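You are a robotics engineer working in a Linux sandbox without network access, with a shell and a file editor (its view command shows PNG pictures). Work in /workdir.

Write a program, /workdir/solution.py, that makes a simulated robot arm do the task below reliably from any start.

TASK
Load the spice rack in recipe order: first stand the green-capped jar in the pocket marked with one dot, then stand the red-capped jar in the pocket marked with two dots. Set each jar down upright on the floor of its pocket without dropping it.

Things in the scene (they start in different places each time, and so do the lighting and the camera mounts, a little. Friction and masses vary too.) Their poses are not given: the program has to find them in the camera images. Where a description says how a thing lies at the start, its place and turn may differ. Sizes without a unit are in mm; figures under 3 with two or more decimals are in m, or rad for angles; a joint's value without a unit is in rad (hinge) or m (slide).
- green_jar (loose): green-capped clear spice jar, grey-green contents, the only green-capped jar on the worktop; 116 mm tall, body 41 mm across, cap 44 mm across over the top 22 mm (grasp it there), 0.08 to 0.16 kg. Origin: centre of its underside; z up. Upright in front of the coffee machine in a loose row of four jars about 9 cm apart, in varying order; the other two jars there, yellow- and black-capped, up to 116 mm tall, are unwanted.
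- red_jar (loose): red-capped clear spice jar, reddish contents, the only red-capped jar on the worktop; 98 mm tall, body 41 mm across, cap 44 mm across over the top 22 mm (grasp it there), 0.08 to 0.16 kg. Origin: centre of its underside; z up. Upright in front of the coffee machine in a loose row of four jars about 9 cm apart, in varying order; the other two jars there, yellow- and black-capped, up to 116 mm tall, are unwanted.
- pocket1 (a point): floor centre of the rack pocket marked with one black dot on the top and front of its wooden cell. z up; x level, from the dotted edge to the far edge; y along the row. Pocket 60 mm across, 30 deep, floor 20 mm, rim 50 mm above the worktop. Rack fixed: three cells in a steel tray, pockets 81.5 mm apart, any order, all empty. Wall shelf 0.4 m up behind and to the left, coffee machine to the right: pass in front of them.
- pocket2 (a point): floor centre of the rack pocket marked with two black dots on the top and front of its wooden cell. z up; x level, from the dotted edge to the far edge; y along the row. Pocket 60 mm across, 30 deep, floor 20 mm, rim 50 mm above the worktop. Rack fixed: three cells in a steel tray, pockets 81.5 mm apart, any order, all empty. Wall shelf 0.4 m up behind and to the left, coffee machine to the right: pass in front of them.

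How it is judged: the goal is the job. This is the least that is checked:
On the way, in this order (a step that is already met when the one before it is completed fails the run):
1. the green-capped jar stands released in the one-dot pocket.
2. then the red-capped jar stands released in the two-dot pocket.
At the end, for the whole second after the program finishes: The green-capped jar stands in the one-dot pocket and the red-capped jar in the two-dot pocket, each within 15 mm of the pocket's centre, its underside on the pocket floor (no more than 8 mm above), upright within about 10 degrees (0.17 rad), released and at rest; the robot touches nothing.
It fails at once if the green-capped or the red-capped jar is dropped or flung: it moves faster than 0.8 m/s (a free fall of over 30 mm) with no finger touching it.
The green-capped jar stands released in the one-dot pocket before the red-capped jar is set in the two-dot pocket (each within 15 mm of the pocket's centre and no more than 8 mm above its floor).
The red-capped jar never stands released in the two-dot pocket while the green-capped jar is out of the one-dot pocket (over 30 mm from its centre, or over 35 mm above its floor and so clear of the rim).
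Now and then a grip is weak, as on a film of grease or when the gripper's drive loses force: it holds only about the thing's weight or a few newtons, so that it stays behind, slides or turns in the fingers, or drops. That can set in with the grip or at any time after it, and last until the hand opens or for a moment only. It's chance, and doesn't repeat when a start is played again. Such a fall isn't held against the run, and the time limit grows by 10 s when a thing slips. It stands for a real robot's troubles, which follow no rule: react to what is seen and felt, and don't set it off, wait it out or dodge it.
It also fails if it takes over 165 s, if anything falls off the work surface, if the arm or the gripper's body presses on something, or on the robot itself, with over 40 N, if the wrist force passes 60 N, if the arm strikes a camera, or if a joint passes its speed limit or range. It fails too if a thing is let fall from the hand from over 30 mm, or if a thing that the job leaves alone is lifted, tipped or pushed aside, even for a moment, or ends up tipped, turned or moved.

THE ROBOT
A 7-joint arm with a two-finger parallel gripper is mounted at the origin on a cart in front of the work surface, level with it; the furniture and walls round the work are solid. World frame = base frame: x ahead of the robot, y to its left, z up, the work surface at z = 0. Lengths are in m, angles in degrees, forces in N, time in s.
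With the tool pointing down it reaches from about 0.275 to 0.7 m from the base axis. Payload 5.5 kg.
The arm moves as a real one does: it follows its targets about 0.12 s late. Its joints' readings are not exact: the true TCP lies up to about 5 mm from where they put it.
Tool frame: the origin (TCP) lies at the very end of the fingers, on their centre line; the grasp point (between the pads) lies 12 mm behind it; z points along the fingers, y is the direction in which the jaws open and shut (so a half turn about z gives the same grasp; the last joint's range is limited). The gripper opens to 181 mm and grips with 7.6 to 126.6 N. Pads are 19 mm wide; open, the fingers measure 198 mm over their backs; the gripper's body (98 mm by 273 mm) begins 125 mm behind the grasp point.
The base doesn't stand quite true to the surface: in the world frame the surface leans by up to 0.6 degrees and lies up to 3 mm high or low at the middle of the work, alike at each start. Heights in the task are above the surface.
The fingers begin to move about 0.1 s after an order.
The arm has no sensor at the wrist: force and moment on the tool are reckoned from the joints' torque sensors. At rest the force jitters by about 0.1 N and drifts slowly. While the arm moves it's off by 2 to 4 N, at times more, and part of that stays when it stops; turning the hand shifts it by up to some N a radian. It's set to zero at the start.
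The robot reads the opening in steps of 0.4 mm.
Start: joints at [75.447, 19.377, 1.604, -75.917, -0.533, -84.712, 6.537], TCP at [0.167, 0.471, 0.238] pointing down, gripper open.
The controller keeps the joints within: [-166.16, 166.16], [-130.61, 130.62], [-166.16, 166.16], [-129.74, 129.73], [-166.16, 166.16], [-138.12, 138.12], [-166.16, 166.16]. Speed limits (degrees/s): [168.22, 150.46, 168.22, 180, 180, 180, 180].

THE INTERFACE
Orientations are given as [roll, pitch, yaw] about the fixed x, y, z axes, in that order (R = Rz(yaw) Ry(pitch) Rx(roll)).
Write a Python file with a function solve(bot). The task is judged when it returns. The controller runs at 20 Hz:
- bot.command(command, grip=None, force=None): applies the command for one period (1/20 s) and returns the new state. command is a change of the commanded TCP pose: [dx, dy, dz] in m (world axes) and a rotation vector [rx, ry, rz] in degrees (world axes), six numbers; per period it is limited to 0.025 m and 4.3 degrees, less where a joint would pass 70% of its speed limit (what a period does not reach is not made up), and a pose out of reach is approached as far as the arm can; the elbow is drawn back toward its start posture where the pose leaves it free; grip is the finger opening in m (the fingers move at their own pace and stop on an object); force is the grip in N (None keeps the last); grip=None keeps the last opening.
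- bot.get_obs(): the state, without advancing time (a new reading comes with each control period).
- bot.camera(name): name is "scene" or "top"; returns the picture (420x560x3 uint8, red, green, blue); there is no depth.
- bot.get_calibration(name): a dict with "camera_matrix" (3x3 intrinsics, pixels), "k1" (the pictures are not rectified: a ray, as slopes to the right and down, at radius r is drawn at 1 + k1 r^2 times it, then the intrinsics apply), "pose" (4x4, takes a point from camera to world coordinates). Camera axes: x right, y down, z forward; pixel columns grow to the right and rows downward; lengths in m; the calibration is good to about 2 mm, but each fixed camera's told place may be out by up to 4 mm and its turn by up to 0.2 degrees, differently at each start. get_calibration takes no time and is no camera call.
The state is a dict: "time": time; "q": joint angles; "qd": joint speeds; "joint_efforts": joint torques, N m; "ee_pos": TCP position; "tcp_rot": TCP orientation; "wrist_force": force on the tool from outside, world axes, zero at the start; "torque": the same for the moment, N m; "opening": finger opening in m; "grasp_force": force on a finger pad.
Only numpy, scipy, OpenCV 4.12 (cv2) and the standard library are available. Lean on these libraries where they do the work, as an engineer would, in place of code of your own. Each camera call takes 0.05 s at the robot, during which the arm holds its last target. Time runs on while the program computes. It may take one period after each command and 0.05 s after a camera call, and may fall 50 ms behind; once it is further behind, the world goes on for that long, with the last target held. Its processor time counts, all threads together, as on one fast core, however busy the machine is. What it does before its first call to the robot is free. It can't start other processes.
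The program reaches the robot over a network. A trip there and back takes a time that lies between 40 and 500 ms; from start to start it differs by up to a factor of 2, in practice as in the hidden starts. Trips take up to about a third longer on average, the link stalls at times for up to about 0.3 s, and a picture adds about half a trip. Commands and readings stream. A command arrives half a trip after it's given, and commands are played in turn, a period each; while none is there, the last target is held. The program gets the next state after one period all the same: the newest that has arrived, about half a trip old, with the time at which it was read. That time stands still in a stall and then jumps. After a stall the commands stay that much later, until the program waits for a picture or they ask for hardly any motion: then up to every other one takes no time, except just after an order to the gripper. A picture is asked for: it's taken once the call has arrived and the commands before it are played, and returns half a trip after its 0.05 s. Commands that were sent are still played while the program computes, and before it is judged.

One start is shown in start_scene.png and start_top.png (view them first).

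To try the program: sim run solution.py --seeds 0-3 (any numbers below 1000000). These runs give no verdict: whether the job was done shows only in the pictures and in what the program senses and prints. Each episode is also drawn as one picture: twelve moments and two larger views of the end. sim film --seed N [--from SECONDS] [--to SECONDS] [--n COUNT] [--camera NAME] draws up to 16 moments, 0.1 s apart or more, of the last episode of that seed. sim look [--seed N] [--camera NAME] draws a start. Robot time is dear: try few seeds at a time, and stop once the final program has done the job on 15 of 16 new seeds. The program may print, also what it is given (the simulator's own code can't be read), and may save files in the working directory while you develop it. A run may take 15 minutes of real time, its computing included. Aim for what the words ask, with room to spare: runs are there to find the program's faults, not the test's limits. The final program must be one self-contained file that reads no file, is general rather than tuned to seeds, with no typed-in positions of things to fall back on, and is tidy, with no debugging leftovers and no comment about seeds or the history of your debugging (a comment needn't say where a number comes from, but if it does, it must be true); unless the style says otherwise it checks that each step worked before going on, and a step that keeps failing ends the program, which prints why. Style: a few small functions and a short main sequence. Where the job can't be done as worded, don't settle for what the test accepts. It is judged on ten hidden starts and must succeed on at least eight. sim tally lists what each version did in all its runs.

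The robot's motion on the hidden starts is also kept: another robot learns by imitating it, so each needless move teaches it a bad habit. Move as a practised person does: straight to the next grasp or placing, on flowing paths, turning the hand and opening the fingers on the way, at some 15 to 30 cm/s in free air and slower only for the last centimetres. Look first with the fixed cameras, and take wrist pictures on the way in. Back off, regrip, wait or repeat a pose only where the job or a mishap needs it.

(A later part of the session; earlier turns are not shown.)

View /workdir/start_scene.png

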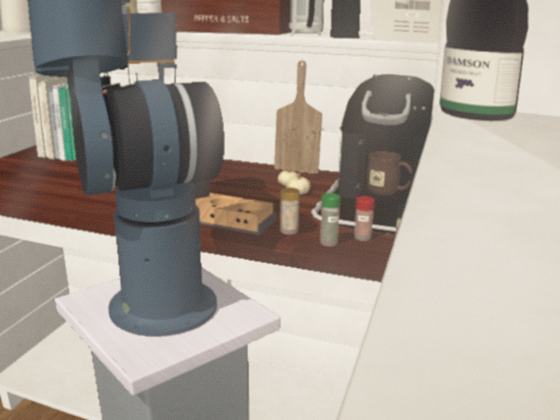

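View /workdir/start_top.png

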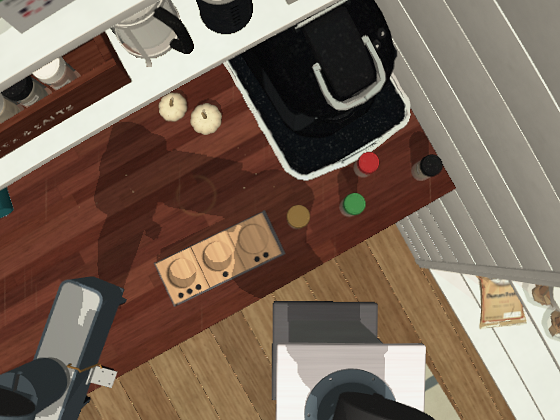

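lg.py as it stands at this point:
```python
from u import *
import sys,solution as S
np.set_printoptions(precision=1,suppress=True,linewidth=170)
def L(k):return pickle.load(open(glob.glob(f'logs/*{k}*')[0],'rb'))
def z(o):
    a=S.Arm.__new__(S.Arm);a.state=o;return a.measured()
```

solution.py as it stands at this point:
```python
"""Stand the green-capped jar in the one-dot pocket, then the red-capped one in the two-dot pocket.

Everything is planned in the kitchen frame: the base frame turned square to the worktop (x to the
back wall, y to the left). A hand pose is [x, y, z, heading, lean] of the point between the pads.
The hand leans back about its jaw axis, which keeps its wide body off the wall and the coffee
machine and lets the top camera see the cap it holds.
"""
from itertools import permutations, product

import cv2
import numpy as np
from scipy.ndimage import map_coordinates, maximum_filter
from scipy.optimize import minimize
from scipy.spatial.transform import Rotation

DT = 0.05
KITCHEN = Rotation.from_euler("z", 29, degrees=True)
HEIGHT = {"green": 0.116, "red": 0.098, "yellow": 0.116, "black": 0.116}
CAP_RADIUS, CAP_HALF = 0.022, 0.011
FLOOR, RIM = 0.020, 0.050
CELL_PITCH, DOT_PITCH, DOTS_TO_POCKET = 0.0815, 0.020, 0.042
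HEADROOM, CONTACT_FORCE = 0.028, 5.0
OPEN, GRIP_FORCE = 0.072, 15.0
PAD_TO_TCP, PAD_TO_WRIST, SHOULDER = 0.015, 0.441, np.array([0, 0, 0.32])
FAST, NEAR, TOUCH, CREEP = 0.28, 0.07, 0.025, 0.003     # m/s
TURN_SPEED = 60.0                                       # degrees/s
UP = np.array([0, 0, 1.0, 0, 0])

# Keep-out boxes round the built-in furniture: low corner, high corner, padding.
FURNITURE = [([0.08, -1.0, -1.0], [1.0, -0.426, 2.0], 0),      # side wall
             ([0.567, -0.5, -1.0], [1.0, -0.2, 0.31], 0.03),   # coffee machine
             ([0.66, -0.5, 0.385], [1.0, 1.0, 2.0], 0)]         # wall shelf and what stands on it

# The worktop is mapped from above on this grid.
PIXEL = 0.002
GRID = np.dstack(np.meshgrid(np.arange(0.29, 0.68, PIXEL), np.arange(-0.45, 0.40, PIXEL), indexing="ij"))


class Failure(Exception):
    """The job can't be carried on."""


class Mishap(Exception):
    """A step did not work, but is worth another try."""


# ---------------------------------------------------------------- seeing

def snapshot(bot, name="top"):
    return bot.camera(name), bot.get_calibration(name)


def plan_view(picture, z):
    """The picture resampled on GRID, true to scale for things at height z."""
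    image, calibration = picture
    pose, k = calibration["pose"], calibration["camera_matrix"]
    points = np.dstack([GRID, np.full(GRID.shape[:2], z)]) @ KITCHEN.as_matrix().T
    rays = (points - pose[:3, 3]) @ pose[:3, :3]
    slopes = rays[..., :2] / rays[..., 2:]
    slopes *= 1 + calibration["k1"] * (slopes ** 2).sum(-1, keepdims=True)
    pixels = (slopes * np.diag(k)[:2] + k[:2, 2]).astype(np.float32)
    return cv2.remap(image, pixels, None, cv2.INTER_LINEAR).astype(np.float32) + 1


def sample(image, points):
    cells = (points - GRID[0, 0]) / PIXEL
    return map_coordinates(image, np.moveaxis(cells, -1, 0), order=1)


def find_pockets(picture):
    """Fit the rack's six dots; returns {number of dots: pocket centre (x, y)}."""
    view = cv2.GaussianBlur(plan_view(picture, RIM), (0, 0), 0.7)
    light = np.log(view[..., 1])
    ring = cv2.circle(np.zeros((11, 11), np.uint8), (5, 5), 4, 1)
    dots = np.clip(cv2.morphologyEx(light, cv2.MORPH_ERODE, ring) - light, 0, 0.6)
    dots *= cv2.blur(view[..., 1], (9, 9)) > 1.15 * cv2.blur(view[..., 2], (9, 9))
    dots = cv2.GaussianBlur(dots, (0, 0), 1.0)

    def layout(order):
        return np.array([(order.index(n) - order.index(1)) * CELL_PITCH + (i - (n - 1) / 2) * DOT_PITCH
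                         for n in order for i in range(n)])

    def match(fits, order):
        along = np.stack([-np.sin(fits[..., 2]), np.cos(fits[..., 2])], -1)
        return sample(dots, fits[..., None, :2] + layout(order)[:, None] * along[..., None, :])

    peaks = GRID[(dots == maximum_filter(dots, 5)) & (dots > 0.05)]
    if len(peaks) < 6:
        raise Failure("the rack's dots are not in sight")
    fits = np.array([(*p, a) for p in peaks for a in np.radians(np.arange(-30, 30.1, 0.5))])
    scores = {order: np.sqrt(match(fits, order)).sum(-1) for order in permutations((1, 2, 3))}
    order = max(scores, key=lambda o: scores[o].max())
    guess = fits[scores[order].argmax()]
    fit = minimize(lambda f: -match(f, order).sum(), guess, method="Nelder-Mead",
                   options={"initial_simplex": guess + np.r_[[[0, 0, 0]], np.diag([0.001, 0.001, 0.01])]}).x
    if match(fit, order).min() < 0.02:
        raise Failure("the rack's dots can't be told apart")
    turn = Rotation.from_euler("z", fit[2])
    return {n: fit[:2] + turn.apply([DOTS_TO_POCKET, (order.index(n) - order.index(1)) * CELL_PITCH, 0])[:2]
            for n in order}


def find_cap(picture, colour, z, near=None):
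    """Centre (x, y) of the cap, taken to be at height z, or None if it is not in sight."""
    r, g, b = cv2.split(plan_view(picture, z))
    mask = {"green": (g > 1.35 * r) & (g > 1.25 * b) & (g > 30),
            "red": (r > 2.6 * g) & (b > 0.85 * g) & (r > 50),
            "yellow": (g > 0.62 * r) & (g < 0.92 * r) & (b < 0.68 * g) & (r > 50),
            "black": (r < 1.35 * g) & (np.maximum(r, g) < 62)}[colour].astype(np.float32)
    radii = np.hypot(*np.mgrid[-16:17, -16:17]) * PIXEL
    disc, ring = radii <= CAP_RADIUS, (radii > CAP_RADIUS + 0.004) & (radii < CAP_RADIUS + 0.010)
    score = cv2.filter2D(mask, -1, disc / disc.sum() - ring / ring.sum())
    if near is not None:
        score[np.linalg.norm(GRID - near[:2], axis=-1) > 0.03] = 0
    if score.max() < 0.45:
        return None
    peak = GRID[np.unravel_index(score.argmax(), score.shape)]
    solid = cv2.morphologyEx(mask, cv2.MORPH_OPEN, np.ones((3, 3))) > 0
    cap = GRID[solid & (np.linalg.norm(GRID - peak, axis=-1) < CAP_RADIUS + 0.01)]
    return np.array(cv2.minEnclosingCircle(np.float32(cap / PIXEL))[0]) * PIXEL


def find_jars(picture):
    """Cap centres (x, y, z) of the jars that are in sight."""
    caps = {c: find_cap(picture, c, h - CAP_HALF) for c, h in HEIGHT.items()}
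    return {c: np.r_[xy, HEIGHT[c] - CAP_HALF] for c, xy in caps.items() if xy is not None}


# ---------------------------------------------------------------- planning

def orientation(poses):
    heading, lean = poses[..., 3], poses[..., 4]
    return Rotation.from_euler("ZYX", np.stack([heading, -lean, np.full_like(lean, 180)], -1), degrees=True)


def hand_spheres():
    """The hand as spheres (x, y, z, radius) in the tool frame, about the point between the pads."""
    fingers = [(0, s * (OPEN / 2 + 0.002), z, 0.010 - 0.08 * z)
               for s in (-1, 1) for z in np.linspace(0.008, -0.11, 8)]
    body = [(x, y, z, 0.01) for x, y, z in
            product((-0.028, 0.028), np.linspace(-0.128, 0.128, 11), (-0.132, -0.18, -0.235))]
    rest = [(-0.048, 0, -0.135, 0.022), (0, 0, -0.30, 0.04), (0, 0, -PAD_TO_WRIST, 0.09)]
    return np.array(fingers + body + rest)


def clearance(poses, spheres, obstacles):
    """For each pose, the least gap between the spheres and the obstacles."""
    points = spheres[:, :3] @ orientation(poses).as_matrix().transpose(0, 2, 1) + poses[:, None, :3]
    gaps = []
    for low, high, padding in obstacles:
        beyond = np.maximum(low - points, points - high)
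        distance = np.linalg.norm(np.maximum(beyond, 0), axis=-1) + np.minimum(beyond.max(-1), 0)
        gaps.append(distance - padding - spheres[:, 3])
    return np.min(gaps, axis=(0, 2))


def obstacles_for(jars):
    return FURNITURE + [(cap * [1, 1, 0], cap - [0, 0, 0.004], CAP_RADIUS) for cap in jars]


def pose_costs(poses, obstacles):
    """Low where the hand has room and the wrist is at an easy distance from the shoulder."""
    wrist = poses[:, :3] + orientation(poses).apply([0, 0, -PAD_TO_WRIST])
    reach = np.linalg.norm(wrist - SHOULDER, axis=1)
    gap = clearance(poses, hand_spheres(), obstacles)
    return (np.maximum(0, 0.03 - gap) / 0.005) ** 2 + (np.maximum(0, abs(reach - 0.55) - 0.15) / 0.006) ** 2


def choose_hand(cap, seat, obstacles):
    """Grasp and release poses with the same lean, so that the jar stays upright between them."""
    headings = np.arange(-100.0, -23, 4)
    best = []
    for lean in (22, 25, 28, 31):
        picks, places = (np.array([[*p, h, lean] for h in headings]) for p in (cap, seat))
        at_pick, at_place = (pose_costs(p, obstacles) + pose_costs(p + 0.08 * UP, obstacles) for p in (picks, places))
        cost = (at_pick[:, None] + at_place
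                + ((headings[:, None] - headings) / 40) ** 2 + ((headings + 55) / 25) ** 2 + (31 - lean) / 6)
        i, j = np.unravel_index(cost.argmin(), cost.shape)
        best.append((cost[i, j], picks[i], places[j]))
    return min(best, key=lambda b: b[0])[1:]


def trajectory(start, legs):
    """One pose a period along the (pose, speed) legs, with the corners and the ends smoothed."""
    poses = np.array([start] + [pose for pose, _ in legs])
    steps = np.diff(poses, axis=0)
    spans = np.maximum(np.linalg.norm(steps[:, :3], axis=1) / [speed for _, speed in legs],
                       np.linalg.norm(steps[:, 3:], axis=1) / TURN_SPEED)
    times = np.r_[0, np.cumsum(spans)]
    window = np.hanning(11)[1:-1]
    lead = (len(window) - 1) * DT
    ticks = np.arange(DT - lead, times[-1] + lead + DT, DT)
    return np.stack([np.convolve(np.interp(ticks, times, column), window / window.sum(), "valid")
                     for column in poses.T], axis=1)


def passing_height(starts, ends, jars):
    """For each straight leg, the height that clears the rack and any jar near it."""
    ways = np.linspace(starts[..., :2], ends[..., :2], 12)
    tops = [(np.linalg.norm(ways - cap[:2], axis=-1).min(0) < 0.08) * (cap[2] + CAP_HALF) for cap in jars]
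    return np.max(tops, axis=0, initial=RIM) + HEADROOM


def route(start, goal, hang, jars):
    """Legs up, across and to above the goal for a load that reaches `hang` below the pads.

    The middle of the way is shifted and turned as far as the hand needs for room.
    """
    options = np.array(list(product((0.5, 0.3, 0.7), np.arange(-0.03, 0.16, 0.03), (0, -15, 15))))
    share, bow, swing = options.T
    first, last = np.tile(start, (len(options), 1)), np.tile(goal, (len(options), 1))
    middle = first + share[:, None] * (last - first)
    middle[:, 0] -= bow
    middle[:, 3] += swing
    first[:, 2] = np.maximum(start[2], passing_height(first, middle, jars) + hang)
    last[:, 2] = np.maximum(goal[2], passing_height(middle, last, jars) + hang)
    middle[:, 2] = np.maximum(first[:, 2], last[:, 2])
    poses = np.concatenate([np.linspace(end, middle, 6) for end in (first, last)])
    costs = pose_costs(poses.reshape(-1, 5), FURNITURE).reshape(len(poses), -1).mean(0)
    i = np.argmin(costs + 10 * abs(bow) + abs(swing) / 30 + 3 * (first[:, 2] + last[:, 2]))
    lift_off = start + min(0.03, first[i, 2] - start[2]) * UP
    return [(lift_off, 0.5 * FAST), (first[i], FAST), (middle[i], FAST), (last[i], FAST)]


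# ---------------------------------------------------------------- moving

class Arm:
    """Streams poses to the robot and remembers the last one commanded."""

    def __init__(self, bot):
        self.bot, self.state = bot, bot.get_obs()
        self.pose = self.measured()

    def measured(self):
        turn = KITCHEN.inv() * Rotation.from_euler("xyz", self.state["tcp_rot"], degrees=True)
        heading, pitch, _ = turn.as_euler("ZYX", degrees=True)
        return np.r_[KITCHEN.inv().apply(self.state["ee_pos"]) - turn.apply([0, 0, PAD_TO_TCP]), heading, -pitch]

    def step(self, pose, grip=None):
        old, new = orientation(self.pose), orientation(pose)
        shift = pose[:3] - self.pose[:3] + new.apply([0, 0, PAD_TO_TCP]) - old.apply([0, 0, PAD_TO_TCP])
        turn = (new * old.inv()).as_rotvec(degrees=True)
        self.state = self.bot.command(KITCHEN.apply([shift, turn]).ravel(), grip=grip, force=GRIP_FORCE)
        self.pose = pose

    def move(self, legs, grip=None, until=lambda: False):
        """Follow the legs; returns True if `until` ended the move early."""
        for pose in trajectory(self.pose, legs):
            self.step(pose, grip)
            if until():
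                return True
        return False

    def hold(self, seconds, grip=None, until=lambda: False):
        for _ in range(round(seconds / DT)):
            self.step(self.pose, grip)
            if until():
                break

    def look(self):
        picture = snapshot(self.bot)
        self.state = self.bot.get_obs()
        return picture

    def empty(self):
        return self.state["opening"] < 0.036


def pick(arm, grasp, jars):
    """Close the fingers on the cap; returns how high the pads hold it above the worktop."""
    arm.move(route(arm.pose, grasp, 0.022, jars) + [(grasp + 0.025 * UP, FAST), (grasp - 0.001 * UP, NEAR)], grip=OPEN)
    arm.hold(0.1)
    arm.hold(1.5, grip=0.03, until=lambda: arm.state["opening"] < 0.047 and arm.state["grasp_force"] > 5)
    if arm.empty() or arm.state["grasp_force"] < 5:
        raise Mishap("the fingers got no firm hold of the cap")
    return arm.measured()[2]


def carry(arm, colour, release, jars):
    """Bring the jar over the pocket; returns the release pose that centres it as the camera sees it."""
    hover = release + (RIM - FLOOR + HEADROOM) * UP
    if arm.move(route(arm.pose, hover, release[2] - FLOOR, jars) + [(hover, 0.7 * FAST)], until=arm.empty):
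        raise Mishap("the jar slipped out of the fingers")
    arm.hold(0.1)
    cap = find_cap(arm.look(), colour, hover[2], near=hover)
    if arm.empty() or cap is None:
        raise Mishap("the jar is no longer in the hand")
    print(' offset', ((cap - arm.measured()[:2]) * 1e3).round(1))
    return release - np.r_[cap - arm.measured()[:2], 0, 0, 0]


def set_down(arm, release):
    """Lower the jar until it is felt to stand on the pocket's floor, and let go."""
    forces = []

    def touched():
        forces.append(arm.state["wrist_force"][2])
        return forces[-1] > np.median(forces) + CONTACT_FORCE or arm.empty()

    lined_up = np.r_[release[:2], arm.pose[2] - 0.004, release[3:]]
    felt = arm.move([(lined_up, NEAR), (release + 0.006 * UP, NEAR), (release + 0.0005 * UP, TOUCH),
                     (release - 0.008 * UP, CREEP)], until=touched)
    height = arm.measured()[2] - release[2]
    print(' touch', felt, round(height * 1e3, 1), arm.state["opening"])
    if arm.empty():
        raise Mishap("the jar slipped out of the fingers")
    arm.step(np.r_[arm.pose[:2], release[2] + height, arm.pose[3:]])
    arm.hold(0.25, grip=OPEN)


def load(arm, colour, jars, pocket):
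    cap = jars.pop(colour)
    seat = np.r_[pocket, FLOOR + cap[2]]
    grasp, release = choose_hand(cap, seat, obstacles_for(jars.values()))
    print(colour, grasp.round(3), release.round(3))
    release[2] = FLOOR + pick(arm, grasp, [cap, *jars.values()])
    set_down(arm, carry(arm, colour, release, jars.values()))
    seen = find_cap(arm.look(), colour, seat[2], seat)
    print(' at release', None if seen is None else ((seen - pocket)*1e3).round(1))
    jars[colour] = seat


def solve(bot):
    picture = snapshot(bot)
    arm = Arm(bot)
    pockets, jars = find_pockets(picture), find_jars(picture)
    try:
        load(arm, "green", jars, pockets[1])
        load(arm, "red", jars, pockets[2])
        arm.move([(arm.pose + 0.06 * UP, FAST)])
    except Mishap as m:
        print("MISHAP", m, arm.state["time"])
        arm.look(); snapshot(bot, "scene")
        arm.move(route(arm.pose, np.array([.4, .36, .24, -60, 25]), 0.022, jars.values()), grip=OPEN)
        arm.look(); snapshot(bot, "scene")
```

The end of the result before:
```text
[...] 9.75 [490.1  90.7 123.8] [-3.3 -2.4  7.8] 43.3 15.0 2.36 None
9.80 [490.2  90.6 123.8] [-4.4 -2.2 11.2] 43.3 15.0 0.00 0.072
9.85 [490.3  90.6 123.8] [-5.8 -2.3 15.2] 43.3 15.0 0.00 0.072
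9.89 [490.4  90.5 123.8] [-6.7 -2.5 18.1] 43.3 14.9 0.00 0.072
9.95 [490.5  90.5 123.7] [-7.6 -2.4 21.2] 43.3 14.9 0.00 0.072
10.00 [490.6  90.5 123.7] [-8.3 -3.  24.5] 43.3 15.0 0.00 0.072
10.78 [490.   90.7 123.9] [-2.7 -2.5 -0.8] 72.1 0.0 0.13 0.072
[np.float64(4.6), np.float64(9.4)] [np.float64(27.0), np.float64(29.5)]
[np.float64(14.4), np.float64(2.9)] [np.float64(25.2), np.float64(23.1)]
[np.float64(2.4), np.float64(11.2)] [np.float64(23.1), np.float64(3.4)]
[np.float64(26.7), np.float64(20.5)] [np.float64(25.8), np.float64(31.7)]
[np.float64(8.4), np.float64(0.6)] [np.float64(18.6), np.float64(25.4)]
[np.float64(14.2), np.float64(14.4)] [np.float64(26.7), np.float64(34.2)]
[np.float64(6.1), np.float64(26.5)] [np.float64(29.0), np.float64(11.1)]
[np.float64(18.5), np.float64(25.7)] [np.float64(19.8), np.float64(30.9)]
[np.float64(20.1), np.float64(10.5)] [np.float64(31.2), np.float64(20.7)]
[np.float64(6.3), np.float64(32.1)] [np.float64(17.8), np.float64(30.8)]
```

```bash
cd /workdir; cat > an.py <<'E'
from lg import *
for f in sorted(glob.glob('logs/*'))[int(sys.argv[1]):]:
    log,pics=L(f[5:]);runs=[];cur=None
    for o,c,g in log:
        weak=.04<o['opening']<.0445 and o['grasp_force']<13.5
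        if weak:
            if cur is None:cur=[];runs.append(cur)
            cur.append((o['time'],o['grasp_force'],z(o)[2]))
        else:cur=None
    print(f[-11:],['t%.1f n%d F%.1f z%.0f'%(r[0][0],len(r),np.median([x[1] for x in r]),r[0][2]*1e3) for r in runs if len(r)>1])
E
python3 an.py 0; sim tally
```

```text
3697776.pkl ['t6.3 n2 F7.0 z233']
3736866.pkl []
6562248.pkl []
9195690.pkl []
8737680.pkl []
8880560.pkl ['t5.1 n7 F7.4 z103']
9261280.pkl ['t4.5 n10 F11.9 z105', 't15.7 n83 F9.1 z165']
0625381.pkl []
1946993.pkl []
0136235.pkl ['t14.6 n14 F9.2 z86']
9752306.pkl []
6331012.pkl []
3351900.pkl []
4508735.pkl []
version 1, grab.py: 14 runs, on seeds 0-13; peak wrist force 0 N, highest fall 0 mm, largest shift of a thing to be left alone 0 mm
version 2, ex.py: 1 runs, on seeds 0; peak wrist force 2 N, highest fall 0 mm, largest shift of a thing to be left alone 0 mm
version 3, ex.py: 1 runs, on seeds 0; peak wrist force 2 N, highest fall 0 mm, largest shift of a thing to be left alone 0 mm
version 4, dev.py: 4 runs, on seeds 0-3; peak wrist force 36 N, highest fall 8 mm, largest shift of a thing to be left alone 0 mm
version 5, dev.py: 10 runs, on seeds 1-10; peak wrist force 35 N, highest fall 0 mm, largest shift of a thing to be left alone 0 mm
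The program as it stands hasn't run.
```

```bash
cd /workdir; python3 - <<'E'
from lg import *
np.set_printoptions(precision=2,suppress=True,linewidth=190)
log,pics=L('9195690');i=pics[5][0]
for o,c,g in log[i+8:i+24]:print((z(o)[:3]*1e3).round(1),RM.T@o['wrist_force'],RM.T@o['torque'])
log,pics=L('0625381');i=pics[1][0]
for o,c,g in log[i+10:i+50:3]:print((z(o)[:3]*1e3).round(1),RM.T@o['wrist_force'],RM.T@o['torque'])
log,pics=L('9195690');o=ortho(*pics[6][2:],.07,.52,.62,-.02,.08,.0005)
cv2.imwrite('pics/a.png',cv2.resize(o,None,fx=3,fy=3)[...,::-1]);print(o[90:150:10,95:125:10].reshape(6,-1))
E
```

```text
[560.3  40.5 149.5] [-8.2   8.19 -3.9 ] [ 0.9   0.47 -0.46]
[560.2  40.8 149.3] [-9.06  7.21 -3.5 ] [ 0.86  0.5  -0.54]
[560.5  41.5 148.9] [-8.44  7.04 -3.13] [ 0.85  0.44 -0.5 ]
[560.8  42.5 148.2] [-8.57  7.59 -3.38] [ 0.85  0.45 -0.5 ]
[561.4  43.8 146.8] [-7.88  7.91 -2.72] [ 0.76  0.46 -0.43]
[562.4  45.6 144.8] [-7.91  7.85 -2.34] [ 0.77  0.48 -0.44]
[564.   47.8 142.2] [-7.57  8.41 -1.64] [ 0.69  0.45 -0.41]
[565.4  50.  138.6] [-10.35  12.42   6.28] [-0.3  -0.18 -0.59]
[565.9  49.7 134.9] [-12.16   6.33  24.81] [-2.91 -0.83 -1.18]
[565.6  48.7 130.5] [-11.62   3.85  22.74] [-3.01 -0.61 -1.25]
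[565.1  47.7 126.1] [-13.49   3.14  21.9 ] [-3.33 -0.26 -1.55]
[564.5  47.  121.9] [-12.88   2.58  20.63] [-3.33 -0.06 -1.53]
[564.5  46.8 118.5] [-11.11   3.58  21.77] [-3.12 -0.82 -1.24]
[564.5  47.3 115.5] [-10.7    4.91  -3.83] [ 0.42  0.91 -0.76]
[564.4  47.4 113.4] [-10.57  -0.96  17.77] [-3.91 -0.66 -1.55]
[564.6  48.2 111.6] [-7.13  7.15 -0.84] [ 0.76  0.48 -0.39]
[492.5  84.5 182.2] [-3.84  0.84 -1.51] [ 0.59  0.43 -0.2 ]
[492.2  86.7 181.4] [-3.78  0.99 -1.57] [ 0.62  0.42 -0.18]
[492.1  89.5 179.2] [-3.7  0.9 -0.5] [ 0.6   0.35 -0.15]
[490.5  89.6 169.1] [-3.11 -1.3  -1.54] [ 0.67  0.47 -0.03]
[489.7  90.  157.9] [-3.85 -1.27 -1.09] [ 0.67  0.46 -0.05]
[489.5  91.  147.4] [-3.04 -2.24 -1.7 ] [0.73 0.44 0.07]
[489.3  91.9 137.3] [-2.12 -0.33 -2.75] [ 0.69  0.41 -0.03]
[489.1  92.3 129.6] [-2.64  0.74 -1.37] [ 0.62  0.53 -0.13]
[489.4  91.5 126. ] [-3.67 -0.62 -2.26] [ 0.69  0.38 -0.06]
[489.7  91.1 124.7] [-3.92 -0.3  -1.76] [ 0.66  0.4  -0.1 ]
[489.7  90.9 124.2] [-4.44 -0.48 -1.28] [ 0.67  0.41 -0.1 ]
[489.9  90.7 123.9] [-4.01 -0.56  4.54] [ 0.06  0.02 -0.11]
[490.3  90.6 123.8] [-6.13  0.81 15.2 ] [-0.63 -0.16 -0.22]
[490.6  90.5 123.7] [-8.67  1.4  24.52] [-1.23 -0.34 -0.39]
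[[128  37  35 180  52  49 177  49  48]
 [103  28  28 119  34  33 175  51  48]
 [100  25  24 102  29  27  97  28  26]
 [133 106  90 119  68  59 104  35  32]
 [101  80  67  99  81  68 104  86  71]
 [ 98  79  66 100  82  68 222 185 137]]
```

```bash
cd /workdir; cat > solution.py <<'E'
"""Stand the green-capped jar in the one-dot pocket, then the red-capped one in the two-dot pocket.

Everything is planned in the kitchen frame: the base frame turned square to the worktop (x to the
back wall, y to the left). A hand pose is [x, y, z, heading, lean] of the point between the pads,
in m and degrees. The hand leans back about its jaw axis, which keeps its wide body off the wall
and the coffee machine and lets the top camera see the cap it holds.
"""
from collections import namedtuple
from itertools import permutations, product

import cv2
import numpy as np
from scipy.ndimage import map_coordinates, maximum_filter
from scipy.optimize import minimize
from scipy.spatial.transform import Rotation

RECIPE = (("green", 1), ("red", 2))
ATTEMPTS = 5

# Jars and rack.
CAP_HEIGHT = {"green": 0.105, "red": 0.087, "yellow": 0.105, "black": 0.105}    # underside to mid-cap
CAP_RADIUS, CAP_HALF = 0.022, 0.011
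FLOOR, RIM = 0.020, 0.050
CELL_PITCH, DOT_PITCH, DOTS_TO_POCKET = 0.0815, 0.020, 0.042
SEATED = 0.015                  # a cap this close to a pocket's centre stands in that pocket
POCKET_TILT = 42.0              # how far a jar leans when the pocket's rim props it up

# Keep-out boxes round the built-in furniture: low corner, high corner, padding.
KITCHEN = Rotation.from_euler("z", 29, degrees=True)
FURNITURE = [([0.08, -1.0, -1.0], [1.0, -0.426, 2.0], 0),        # side wall
             ([0.567, -0.5, -1.0], [1.0, -0.2, 0.31], 0.03),     # coffee machine
             ([0.66, -0.5, 0.385], [1.0, 1.0, 2.0], 0)]          # wall shelf and what stands on it

# Robot.
DT = 0.05
OPEN, SHUT, GRIP_FORCE = 0.072, 0.032, 15.0
PAD_TO_TCP, PAD_TO_WRIST, FINGER_HANG = 0.015, 0.441, 0.022
SHOULDER = np.array([0, 0, 0.32])
FAST, NEAR, SLOW, CREEP, TURN_SPEED = 0.28, 0.07, 0.04, 0.002, 60.0
HEADROOM = 0.028
UP = np.array([0, 0, 1.0, 0, 0])

# The worktop is mapped from above on this grid.
PIXEL = 0.002
GRID = np.dstack(np.meshgrid(np.arange(0.29, 0.68, PIXEL), np.arange(-0.45, 0.40, PIXEL), indexing="ij"))

Jar = namedtuple("Jar", "cap tilt azimuth", defaults=(0, 0))    # the cap tilts toward `azimuth`


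class Mishap(Exception):
    """A step did not work, but the jar is out of the hand and can be tried again."""


class Failure(Exception):
    """The job can't be carried on."""


def distance(a, b):
    return np.linalg.norm(a[..., :2] - b[..., :2], axis=-1)


def jar_axis(tilt, azimuth):
    tilt, azimuth = np.broadcast_arrays(np.radians(tilt), np.radians(azimuth))
    return np.stack([np.sin(tilt) * np.cos(azimuth), np.sin(tilt) * np.sin(azimuth), np.cos(tilt)], -1)


# ---------------------------------------------------------------- seeing

def plan_view(picture, z):
    """The picture resampled on GRID, true to scale for things at height z."""
    image, calibration = picture
    pose, k = calibration["pose"], calibration["camera_matrix"]
    points = np.dstack([GRID, np.full(GRID.shape[:2], z)]) @ KITCHEN.as_matrix().T
    rays = (points - pose[:3, 3]) @ pose[:3, :3]
    slopes = rays[..., :2] / rays[..., 2:]
    slopes *= 1 + calibration["k1"] * (slopes ** 2).sum(-1, keepdims=True)
    pixels = (slopes * np.diag(k)[:2] + k[:2, 2]).astype(np.float32)
    return cv2.remap(image, pixels, None, cv2.INTER_LINEAR).astype(np.float32) + 1


def sample(view, points):
    return map_coordinates(view, np.moveaxis((points - GRID[0, 0]) / PIXEL, -1, 0), order=1)


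def dot_map(picture):
    """How much darker each spot on the wood is than all of a small ring round it."""
    _, green, blue = cv2.split(cv2.GaussianBlur(plan_view(picture, RIM), (0, 0), 0.7))
    ring = cv2.circle(np.zeros((11, 11), np.uint8), (5, 5), 4, 1)
    contrast = np.clip(np.log(cv2.erode(green, ring) / green), 0, 0.6)
    on_wood = cv2.blur(green, (9, 9)) > 1.15 * cv2.blur(blue, (9, 9))
    return cv2.GaussianBlur(contrast * on_wood, (0, 0), 1.0)


def find_pockets(picture):
    """Fit the rack's row of six dots; returns {number of dots: pocket centre (x, y)}."""
    dots = dot_map(picture)

    def offsets(order):
        return np.array([cell * CELL_PITCH + (i - (n - 1) / 2) * DOT_PITCH
                         for cell, n in enumerate(order) for i in range(n)])

    def match(fits, order):
        """Dot strengths for fits (x, y, angle) of the row's first dot, at its right end."""
        along = np.stack([-np.sin(fits[..., 2:]), np.cos(fits[..., 2:])], -1)
        return sample(dots, fits[..., None, :2] + (offsets(order) - offsets(order)[0])[:, None] * along)

    peaks = GRID[(dots == maximum_filter(dots, 5)) & (dots > 0.03)]
    fits = np.array([(*p, a) for p in peaks for a in np.radians(np.arange(-30, 30.1, 0.5))])
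    if len(peaks) < 5:
        raise Failure("the rack is not in sight")
    scores = {order: np.sqrt(match(fits, order)).sum(-1) for order in permutations((1, 2, 3))}
    order = max(scores, key=lambda o: scores[o].max())
    guess = fits[scores[order].argmax()]
    simplex = guess + np.diag([0.001, 0.001, 0.01, 0])[:, :3]
    fit = minimize(lambda f: -match(f, order).sum(), guess, method="Nelder-Mead",
                   options={"initial_simplex": simplex}).x
    if (match(fit, order) > 0.02).sum() < 5:
        raise Failure("the rack's dots can't be read")
    turn = Rotation.from_euler("z", fit[2])
    return {n: fit[:2] + turn.apply([DOTS_TO_POCKET, cell * CELL_PITCH - offsets(order)[0], 0])[:2]
            for cell, n in enumerate(order)}


def find_cap(picture, colour, z):
    """The cap's centre if it is at height z, and how much of a full disc it shows; None if unseen."""
    r, g, b = cv2.split(plan_view(picture, z))
    mask = {"green": (g > 1.35 * r) & (g > 1.25 * b) & (g > 30),
            "red": (r > 2.6 * g) & (b > 0.85 * g) & (r > 50),
            "yellow": (g > 0.62 * r) & (g < 0.92 * r) & (b < 0.68 * g) & (r > 50),
            "black": (r < 1.35 * g) & (np.maximum(r, g) < 62)}[colour]
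    mask = cv2.morphologyEx(mask.astype(np.float32), cv2.MORPH_OPEN, np.ones((3, 3)))
    radii = np.hypot(*np.mgrid[-16:17, -16:17]) * PIXEL
    disc, ring = radii <= CAP_RADIUS, (radii > CAP_RADIUS + 0.004) & (radii < CAP_RADIUS + 0.010)
    score = cv2.filter2D(mask, -1, disc / disc.sum() - ring / ring.sum())
    if score.max() < 0.4:
        return None, 0
    peak = GRID[np.unravel_index(score.argmax(), score.shape)]
    cap = GRID[(mask > 0) & (distance(GRID, peak) < CAP_RADIUS + 0.01)]
    centre, _ = cv2.minEnclosingCircle(np.float32(cap / PIXEL))
    return np.r_[np.array(centre) * PIXEL, z], score.max()


def find_jars(picture):
    """Cap centres of the jars standing on the worktop, by colour."""
    caps = {colour: find_cap(picture, colour, z)[0] for colour, z in CAP_HEIGHT.items()}
    for colour, _ in RECIPE:
        if caps[colour] is None:
            raise Failure(f"the {colour}-capped jar is not in sight")
    return {colour: cap for colour, cap in caps.items() if cap is not None}


def find_tilted(picture, colour, tilt, z):
    """The jar as it would be with this tilt and cap height, and how well its glass body fits there."""
    cap, _ = find_cap(picture, colour, z)
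    if cap is None:
        return None, 0
    azimuths = np.arange(0.0, 360, 3)
    axes, sides = jar_axis(tilt, azimuths), jar_axis(90, azimuths + 90)
    r, g, b = cv2.split(plan_view(picture, z - 0.05 * axes[0, 2]))
    glass = np.float32((g > 0.62 * r) & (b > 0.76 * g) & (g > 45))
    fit = np.mean([sample(glass, (cap - along * axes + across * sides)[:, :2]) for along, across in
                   product(np.linspace(0.03, CAP_HEIGHT[colour] - 0.01, 8), np.linspace(-0.021, 0.021, 9))], 0)
    return Jar(cap, tilt, azimuths[fit.argmax()]), fit.max()


def find_lost_jar(picture, colour, pockets):
    """A jar that left the hand: in a pocket, propped on a pocket's rim, standing or lying."""
    length = CAP_HEIGHT[colour]
    cap, roundness = find_cap(picture, colour, FLOOR + length)
    if cap is None:
        return None
    to_pocket = min(distance(cap, pocket) for pocket in pockets)
    if roundness < 0.75:
        jar, fit = find_tilted(picture, colour, 90, CAP_RADIUS)
    elif to_pocket < SEATED:
        return Jar(cap)
    elif to_pocket < 0.058:
        propped = FLOOR + 0.014 + length * np.cos(np.radians(POCKET_TILT))
        jar, fit = find_tilted(picture, colour, POCKET_TILT, propped)
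    else:
        return Jar(find_cap(picture, colour, length)[0])
    return jar if fit > 0.4 else None


# ---------------------------------------------------------------- planning

def orientation(poses):
    heading, lean = poses[..., 3], poses[..., 4]
    return Rotation.from_euler("ZYX", np.stack([heading, -lean, np.full_like(lean, 180)], -1), degrees=True)


def hand_spheres():
    """Fingers, body, bracket and wrist as spheres (x, y, z, radius) on the tool's axes, about the pads."""
    fingers = [(0, side * (OPEN / 2 + 0.002), z, 0.010 - 0.08 * z)
               for side in (-1, 1) for z in np.linspace(0.008, -0.11, 8)]
    body = product((-0.028, 0.028), np.linspace(-0.128, 0.128, 11), (-0.132, -0.18, -0.235), [0.01])
    return np.array([*fingers, *body, (-0.048, 0, -0.135, 0.022), (0, 0, -0.30, 0.04), (0, 0, -PAD_TO_WRIST, 0.09)])


def posts(tops, radius):
    """Upright round obstacles with their upper ends centred on `tops`."""
    return [(top * [1, 1, 0], top, radius) for top in tops]


def clearance(points, radii, obstacles):
    """For each row of spheres, the least gap to the obstacles (negative inside one)."""
    gaps = []
    for low, high, padding in obstacles:
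        beyond = np.maximum(low - points, points - high)
        gap = np.linalg.norm(np.maximum(beyond, 0), axis=-1) + np.minimum(beyond.max(-1), 0)
        gaps.append(gap - padding - radii)
    return np.min(gaps, axis=(0, -1))


def pose_costs(poses, obstacles):
    """Zero where the hand has room and the wrist is at an easy distance from the shoulder."""
    flat, spheres = poses.reshape(-1, 5), hand_spheres()
    points = spheres[:, :3] @ orientation(flat).as_matrix().transpose(0, 2, 1) + flat[:, None, :3]
    tight = np.maximum(0, 0.03 - clearance(points, spheres[:, 3], obstacles))
    strain = np.maximum(0, abs(np.linalg.norm(points[:, -1] - SHOULDER, axis=1) - 0.55) - 0.15)
    return ((tight / 0.005) ** 2 + (strain / 0.006) ** 2).reshape(poses.shape[:-1])


def choose_hand(cap, seat, others):
    """Grasp and release poses with the same lean, so that the jar stays upright between them."""
    obstacles = FURNITURE + posts(others, CAP_RADIUS)
    headings = np.arange(-100.0, -23, 4)
    plans = []
    for lean in (22, 25, 28, 31):
        picks, places = (np.array([[*p, h, lean] for h in headings]) for p in (cap, seat))
        at_pick, at_place = (pose_costs(np.array([p, p + 0.08 * UP]), obstacles).sum(0) for p in (picks, places))
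        turning = ((headings[:, None] - headings) / 40) ** 2
        hidden_cap = ((headings + 55) / 25) ** 2 + (31 - lean) / 6
        cost = at_pick[:, None] + at_place + turning + hidden_cap
        i, j = np.unravel_index(cost.argmin(), cost.shape)
        plans.append((cost[i, j], picks[i], places[j]))
    return min(plans, key=lambda plan: plan[0])[1:]


def passing_height(starts, ends, caps):
    """For each straight leg, the height that clears the rack and any jar near it."""
    ways = np.linspace(starts, ends, 12)
    tops = [(distance(ways, cap).min(0) < 0.08) * (cap[2] + CAP_HALF) for cap in caps]
    return np.max(tops, axis=0, initial=RIM) + HEADROOM


def route(start, goal, hang, caps):
    """Legs up and across to above the goal, for a load that reaches `hang` below the pads.

    The middle of the way is shifted and turned as far as the hand needs for room.
    """
    share, bow, swing = np.array(list(product((0.5, 0.3, 0.7), np.arange(-0.03, 0.16, 0.03), (0, -15, 15)))).T
    first, last = np.tile(start, (len(bow), 1)), np.tile(goal, (len(bow), 1))
    middle = first + share[:, None] * (last - first)
    middle[:, 0] -= bow
    middle[:, 3] += swing
    first[:, 2] = np.maximum(start[2], passing_height(first, middle, caps) + hang)
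    last[:, 2] = np.maximum(goal[2], passing_height(middle, last, caps) + hang)
    middle[:, 2] = np.maximum(first[:, 2], last[:, 2])
    room = pose_costs(np.r_[np.linspace(first, middle, 6), np.linspace(last, middle, 6)], FURNITURE).mean(0)
    i = np.argmin(room + 10 * abs(bow) + abs(swing) / 30 + 3 * (first[:, 2] + last[:, 2]))
    lift_off = start + min(0.03, first[i, 2] - start[2]) * UP
    return [(lift_off, FAST / 2), (first[i], FAST), (middle[i], FAST), (last[i], FAST)]


def righting_path(jar, length, others, pockets):
    """Poses that raise a tilted jar on its foot or, lacking room, swing its cap round to where there is."""
    heading = (jar.azimuth + 130) % 180 - 130
    side = np.sign(np.cos(np.radians(heading - jar.azimuth)))
    foot = jar.cap - length * jar_axis(jar.tilt, jar.azimuth)
    obstacles = FURNITURE + posts(others, CAP_RADIUS)
    if jar.tilt == 90:
        stand, end_tilts = foot * [1, 1, 0], (0, 90)
        obstacles += posts([np.r_[pocket, 0] for pocket in pockets], 0.055)
    else:
        stand, end_tilts = np.r_[min(pockets, key=lambda pocket: distance(pocket, foot)), FLOOR], (0,)
    options = np.array(list(product(np.arange(-42, 43, 14), np.arange(-150, 151, 30), end_tilts)))
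    lean, swing, end_tilt = options.T
    share = np.linspace(0, 1, 7)[:, None]
    tilts = jar.tilt + share * (end_tilt - jar.tilt)
    axes = jar_axis(tilts, jar.azimuth + share * swing)
    feet = foot + share[..., None] * (stand - foot)
    feet[..., 2] = stand[2] + 0.003
    caps = feet + length * axes + CAP_RADIUS * np.sin(np.radians(tilts))[..., None] * [0, 0, 1]
    poses = np.dstack([caps, heading + share * swing, lean + side * (jar.tilt - tilts)])
    jar_spheres = caps[..., None, :] - np.linspace(0, length - 0.02, 4)[:, None] * axes[..., None, :]
    jar_gap = clearance(jar_spheres[1:], CAP_RADIUS, obstacles).min(0)
    trouble = (pose_costs(poses, obstacles).max(0) + (np.maximum(0, 0.01 - jar_gap) / 0.002) ** 2
               + 100 * ((abs(poses[-1, :, 4]) > 50) | (abs(poses[-1, :, 3] + 20) > 130)))
    cap_off_left = abs((jar.azimuth + swing + 90) % 360 - 180)
    i = np.argmin(trouble + abs(swing) / 60 + (end_tilt > 0) * (25 + cap_off_left / 10))
    if trouble[i] > 35:
        raise Failure("the jar has fallen over where the hand has no room to stand it up")
    return poses[:, i]


def trajectory(start, legs):
    """One pose a period along the (pose, speed) legs, with the corners and the ends smoothed."""
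    poses = np.array([start] + [pose for pose, _ in legs])
    steps = np.diff(poses, axis=0)
    spans = np.maximum(np.linalg.norm(steps[:, :3], axis=1) / [speed for _, speed in legs],
                       np.linalg.norm(steps[:, 3:], axis=1) / TURN_SPEED)
    times = np.r_[0, np.cumsum(spans)]
    window = np.hanning(11)[1:-1]
    lead = (len(window) - 1) * DT
    ticks = np.arange(DT - lead, times[-1] + lead + DT, DT)
    return np.stack([np.convolve(np.interp(ticks, times, column), window / window.sum(), "valid")
                     for column in poses.T], axis=1)


# ---------------------------------------------------------------- moving

class Arm:
    """Streams poses to the robot and remembers the last one commanded."""

    def __init__(self, bot):
        self.bot, self.state = bot, bot.get_obs()
        self.pose = self.measured()

    def measured(self):
        turn = KITCHEN.inv() * Rotation.from_euler("xyz", self.state["tcp_rot"], degrees=True)
        heading, pitch, _ = turn.as_euler("ZYX", degrees=True)
        return np.r_[KITCHEN.inv().apply(self.state["ee_pos"]) - turn.apply([0, 0, PAD_TO_TCP]), heading, -pitch]

    def holding(self):
        return 0.036 < self.state["opening"] < 0.050

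    def step(self, pose, grip=None):
        old, new = orientation(self.pose), orientation(pose)
        shift = pose[:3] - self.pose[:3] + new.apply([0, 0, PAD_TO_TCP]) - old.apply([0, 0, PAD_TO_TCP])
        turn = (new * old.inv()).as_rotvec(degrees=True)
        self.state = self.bot.command(KITCHEN.apply([shift, turn]).ravel(), grip=grip, force=GRIP_FORCE)
        self.pose = pose

    def follow(self, poses, grip=None, until=lambda: False):
        """Returns True if `until` ended the move early."""
        for pose in poses:
            self.step(pose, grip)
            if until():
                return True
        return False

    def move(self, legs, **options):
        return self.follow(trajectory(self.pose, legs), **options)

    def hold(self, seconds, **options):
        return self.follow([self.pose] * round(seconds / DT), **options)

    def look(self):
        """A picture from above. The arm stands still for it, so any motion it fell short of shows too."""
        picture = self.bot.camera("top"), self.bot.get_calibration("top")
        self.state = self.bot.get_obs()
        if np.linalg.norm((self.measured() - self.pose)[:3]) > 0.012:
            self.pose = self.measured()
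        return picture


def pick(arm, grasp, caps):
    """Come down over the cap and close the fingers on it."""
    descent = [(grasp + 0.025 * UP, FAST), (grasp, NEAR)]
    arm.move(route(arm.pose, grasp, FINGER_HANG, caps) + descent, grip=OPEN)
    arm.hold(0.1)
    if not arm.hold(1.5, grip=SHUT, until=lambda: arm.holding() and arm.state["grasp_force"] > 1):
        raise Mishap("the fingers did not close on the cap")


def carry(arm, legs):
    if arm.move(legs, until=lambda: not arm.holding()):
        raise Mishap("the jar slipped out of the fingers")


def line_up(arm, colour, release):
    """The release pose, shifted so that the cap as the camera sees it in the hand ends up there."""
    arm.hold(0.1)
    cap, roundness = find_cap(arm.look(), colour, arm.pose[2])
    if not arm.holding():
        raise Mishap("the jar slipped out of the fingers")
    if roundness < 0.55 or distance(cap, arm.pose) > 0.02:
        return release
    return release - np.r_[cap[:2] - arm.measured()[:2], 0, 0, 0]


def lower(arm, release):
    """Go down until the jar is felt to stand on something; returns how far above `release` that was."""
    forces = []

    def landed():
        forces.append(arm.state["wrist_force"][2])
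        threshold = 2.5 if arm.measured()[2] < release[2] + 0.002 else 6.0
        return forces[-1] > np.median(forces) + threshold or not arm.holding()

    centred = np.r_[release[:2], arm.pose[2] - 0.004, release[3:]]
    arm.move([(centred, NEAR), (release + (RIM - FLOOR) * UP, NEAR), (release + 0.001 * UP, SLOW),
              (release - 0.005 * UP, CREEP)], until=landed)
    if not arm.holding():
        raise Mishap("the jar slipped out of the fingers")
    return arm.measured()[2] - release[2]


def set_down(arm, colour, release):
    """Stand the jar on the pocket's floor and let go.

    A jar that meets the rim has swung about the jaw axis, so further tries go ahead of and behind the first.
    """
    hover, release = arm.pose, line_up(arm, colour, release)
    for shift in (0, 0.009, -0.009):
        target = release + np.r_[shift * jar_axis(90, release[3]), 0, 0]
        height = lower(arm, target)
        if height < RIM - FLOOR - 0.008:
            arm.step(np.r_[arm.pose[:2], max(arm.pose[2], target[2] + min(height, 0)), arm.pose[3:]], grip=OPEN)
            arm.hold(0.25)
            return
        print(f"{colour} jar: it met the pocket's rim")
        arm.hold(0.5)
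        pushed_up = target[2] + height - arm.measured()[2]
        release = release - pushed_up * UP
        carry(arm, [(hover, NEAR)])
    raise Failure(f"the {colour}-capped jar keeps meeting the pocket's rim")


def transfer(arm, colour, cap, pocket, others):
    """Move an upright jar into the pocket and see that it stands there; returns its cap's new place."""
    seat = np.r_[pocket, FLOOR + CAP_HEIGHT[colour]]
    grasp, release = choose_hand(cap, seat, others)
    pick(arm, grasp, [cap, *others])
    release[2] += arm.measured()[2] - cap[2]
    hover = release + (RIM - FLOOR + HEADROOM) * UP
    carry(arm, route(arm.pose, hover, CAP_HEIGHT[colour], others) + [(hover, 0.7 * FAST)])
    set_down(arm, colour, release)
    cap, _ = find_cap(arm.look(), colour, seat[2])
    if arm.holding() or cap is None or distance(cap, pocket) > SEATED:
        raise Mishap("the jar is not seen standing free in its pocket")
    return cap


def stand_up(arm, colour, jar, others, pockets):
    path = righting_path(jar, CAP_HEIGHT[colour], others, pockets)
    pick(arm, path[0], [jar.cap, *others])
    carry(arm, [(pose, NEAR) for pose in path + 0.003 * UP] + [(path[-1] - 0.002 * UP, SLOW)])
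    arm.hold(0.4, grip=OPEN)


def search(arm, colour, caps, pockets):
    """Open the hand, take it out of the camera's way, further if need be, and find the jar again."""
    arm.hold(0.2, grip=OPEN)
    for y in sorted({min(max(arm.pose[1], -0.15) + 0.2, 0.38), 0.38}):
        aside = np.array([0.38, y, 0.22, -70, 25])
        arm.move(route(arm.pose + 0.0 * UP, aside, FINGER_HANG, [arm.pose[:3], *caps]))
        arm.hold(0.1)
        jar = find_lost_jar(arm.look(), colour, pockets)
        if jar and not jar.tilt:
            break
    if jar is None:
        raise Failure(f"the {colour}-capped jar can't be found")
    return jar


def load(arm, colour, caps, pockets, dots):
    """Get the jar into its pocket from wherever a mishap leaves it; returns its cap's new place."""
    jar, others = Jar(caps[colour]), [cap for name, cap in caps.items() if name != colour]
    for _ in range(ATTEMPTS):
        try:
            if not jar.tilt:
                return transfer(arm, colour, jar.cap, pockets[dots], others)
            stand_up(arm, colour, jar, others, pockets.values())
        except Mishap as mishap:
            print(f"{colour} jar: {mishap}")
        jar = search(arm, colour, others, pockets.values())
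        if not jar.tilt and distance(jar.cap, pockets[dots]) < SEATED:
            return jar.cap
    raise Failure(f"the {colour}-capped jar is not in its pocket after {ATTEMPTS} attempts")


def solve(bot):
    arm = Arm(bot)
    try:
        picture = arm.look()
        pockets, caps = find_pockets(picture), find_jars(picture)
        for colour, dots in RECIPE:
            caps[colour] = load(arm, colour, caps, pockets, dots)
        arm.move([(np.r_[arm.pose[:2], max(arm.pose[2], 0.18), arm.pose[3:]], FAST / 2)])
        print("Both jars stand in their pockets.")
    except Failure as failure:
        print(f"Stopped: {failure}.")
E
sed -i 's/arm.pose + 0.0 \* UP/arm.pose/' solution.py
python3 - <<'E'
from lg import *
import time
for f in sorted(glob.glob('logs/*')):
    log,pics=L(f[5:]);pk=S.find_pockets(pics[0][2:]);j=S.find_jars(pics[0][2:])
    out=[round(float(S.find_cap(pics[0][2:],c,h)[1]),2) for c,h in S.CAP_HEIGHT.items()]
    print(f[-11:],[(v*1e3) for v in pk.values()],out,[round(float(S.find_cap(p[2:],'green' if k<len(pics)//2 else 'red',.15)[1]),2) for k,p in enumerate(pics[1:])])
log,pics=L('9195690');pk=S.find_pockets(pics[0][2:]);jar=S.find_lost_jar(pics[6][2:],'red',pk.values());print(jar)
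t=time.time();print(S.righting_path(jar,.087,[],pk.values())*[1e3,1e3,1e3,1,1],time.time()-t,pk)
E
```

```text
3697776.pkl [array([494.1,  73.3]), array([490. , 154.7]), array([485.9, 236.1])] [0.97, 0.99, 1.0, 0.98] [0.48, 0.95, 0.91, 0.69, 0.91, 0.88]
3736866.pkl [array([486.6,   2.3]), array([492.5,  83.6]), array([498.4, 164.9])] [0.98, 0.99, 1.0, 0.98] [0.6, 0.92, 0.91, 0.88, 0.87, 0.82]
6562248.pkl [array([541.7,  57.8]), array([549.3, 139. ]), array([556.9, 220.1])] [0.93, 0.98, 1.0, 0.98] [0.9, 0.93, 0.95, 0.0, 0.82, 0.88]
9195690.pkl [array([559.9,  41.1]), array([547.7, 121.7]), array([535.5, 202.3])] [0.95, 0.94, 1.0, 0.98] [0.93, 0.97, 0.94, 0.87, 0.89, 0.94]
8737680.pkl [array([590.7,  -8.6]), array([597.3,  72.7]), array([603.9, 153.9])] [0.98, 0.94, 1.0, 0.96] [0.96, 0.94, 0.91, 0.85]
8880560.pkl [array([494.1,  73.3]), array([490. , 154.7]), array([485.9, 236.1])] [0.97, 0.99, 1.0, 0.98] [0.96, 0.91, 0.94, 0.88]
9261280.pkl [array([559.9,  41.1]), array([547.7, 121.7]), array([535.5, 202.3])] [0.95, 0.94, 1.0, 0.98] [0.97, 0.94, 0.92, 0.84]
0625381.pkl [array([486.6,   2.3]), array([492.5,  83.6]), array([498.4, 164.9])] [0.98, 0.99, 1.0, 0.98] [0.95, 0.91, 0.88, 0.82]
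1946993.pkl [array([492.2, -24.9]), array([494. ,  56.6]), array([495.8, 138.1])] [0.94, 0.99, 1.0, 0.95] [0.96, 0.89, 0.94, 0.87]
0136235.pkl [array([427.9, -72.6]), array([427.1,   8.9]), array([426.2,  90.4])] [0.94, 0.95, 1.0, 0.94] [0.95, 0.85, 0.87, 0.78]
9752306.pkl [array([595.4,  83.6]), array([598.3, 165. ]), array([601.3, 246.5])] [0.95, 0.98, 1.0, 0.98] [0.95, 0.93, 0.9, 0.87]
6331012.pkl [array([492.7,  50.1]), array([484.3, 131.2]), array([475.8, 212.3])] [0.96, 0.97, 1.0, 0.97] [0.96, 0.93, 0.93, 0.84]
3351900.pkl [array([469.7, -56.5]), array([460.8,  24.6]), array([452. , 105.6])] [0.98, 0.97, 1.0, 0.96] [0.96, 0.91, 0.91, 0.85]
4508735.pkl [array([556.5,  42.9]), array([561.2, 124.2]), array([565.9, 205.6])] [0.91, 0.98, 0.99, 0.97] [0.93, 0.88, 0.82, 0.82]
Jar(cap=array([0.6, 0. , 0.1]), tilt=42.0, azimuth=np.float64(327.0))
Traceback (most recent call last):
  File "<stdin>", line 8, in <module>
  File "/workdir/solution.py", line 293, in righting_path
    raise Failure("the jar has fallen over where the hand has no room to stand it up")
solution.Failure: the jar has fallen over where the hand has no room to stand it up
```

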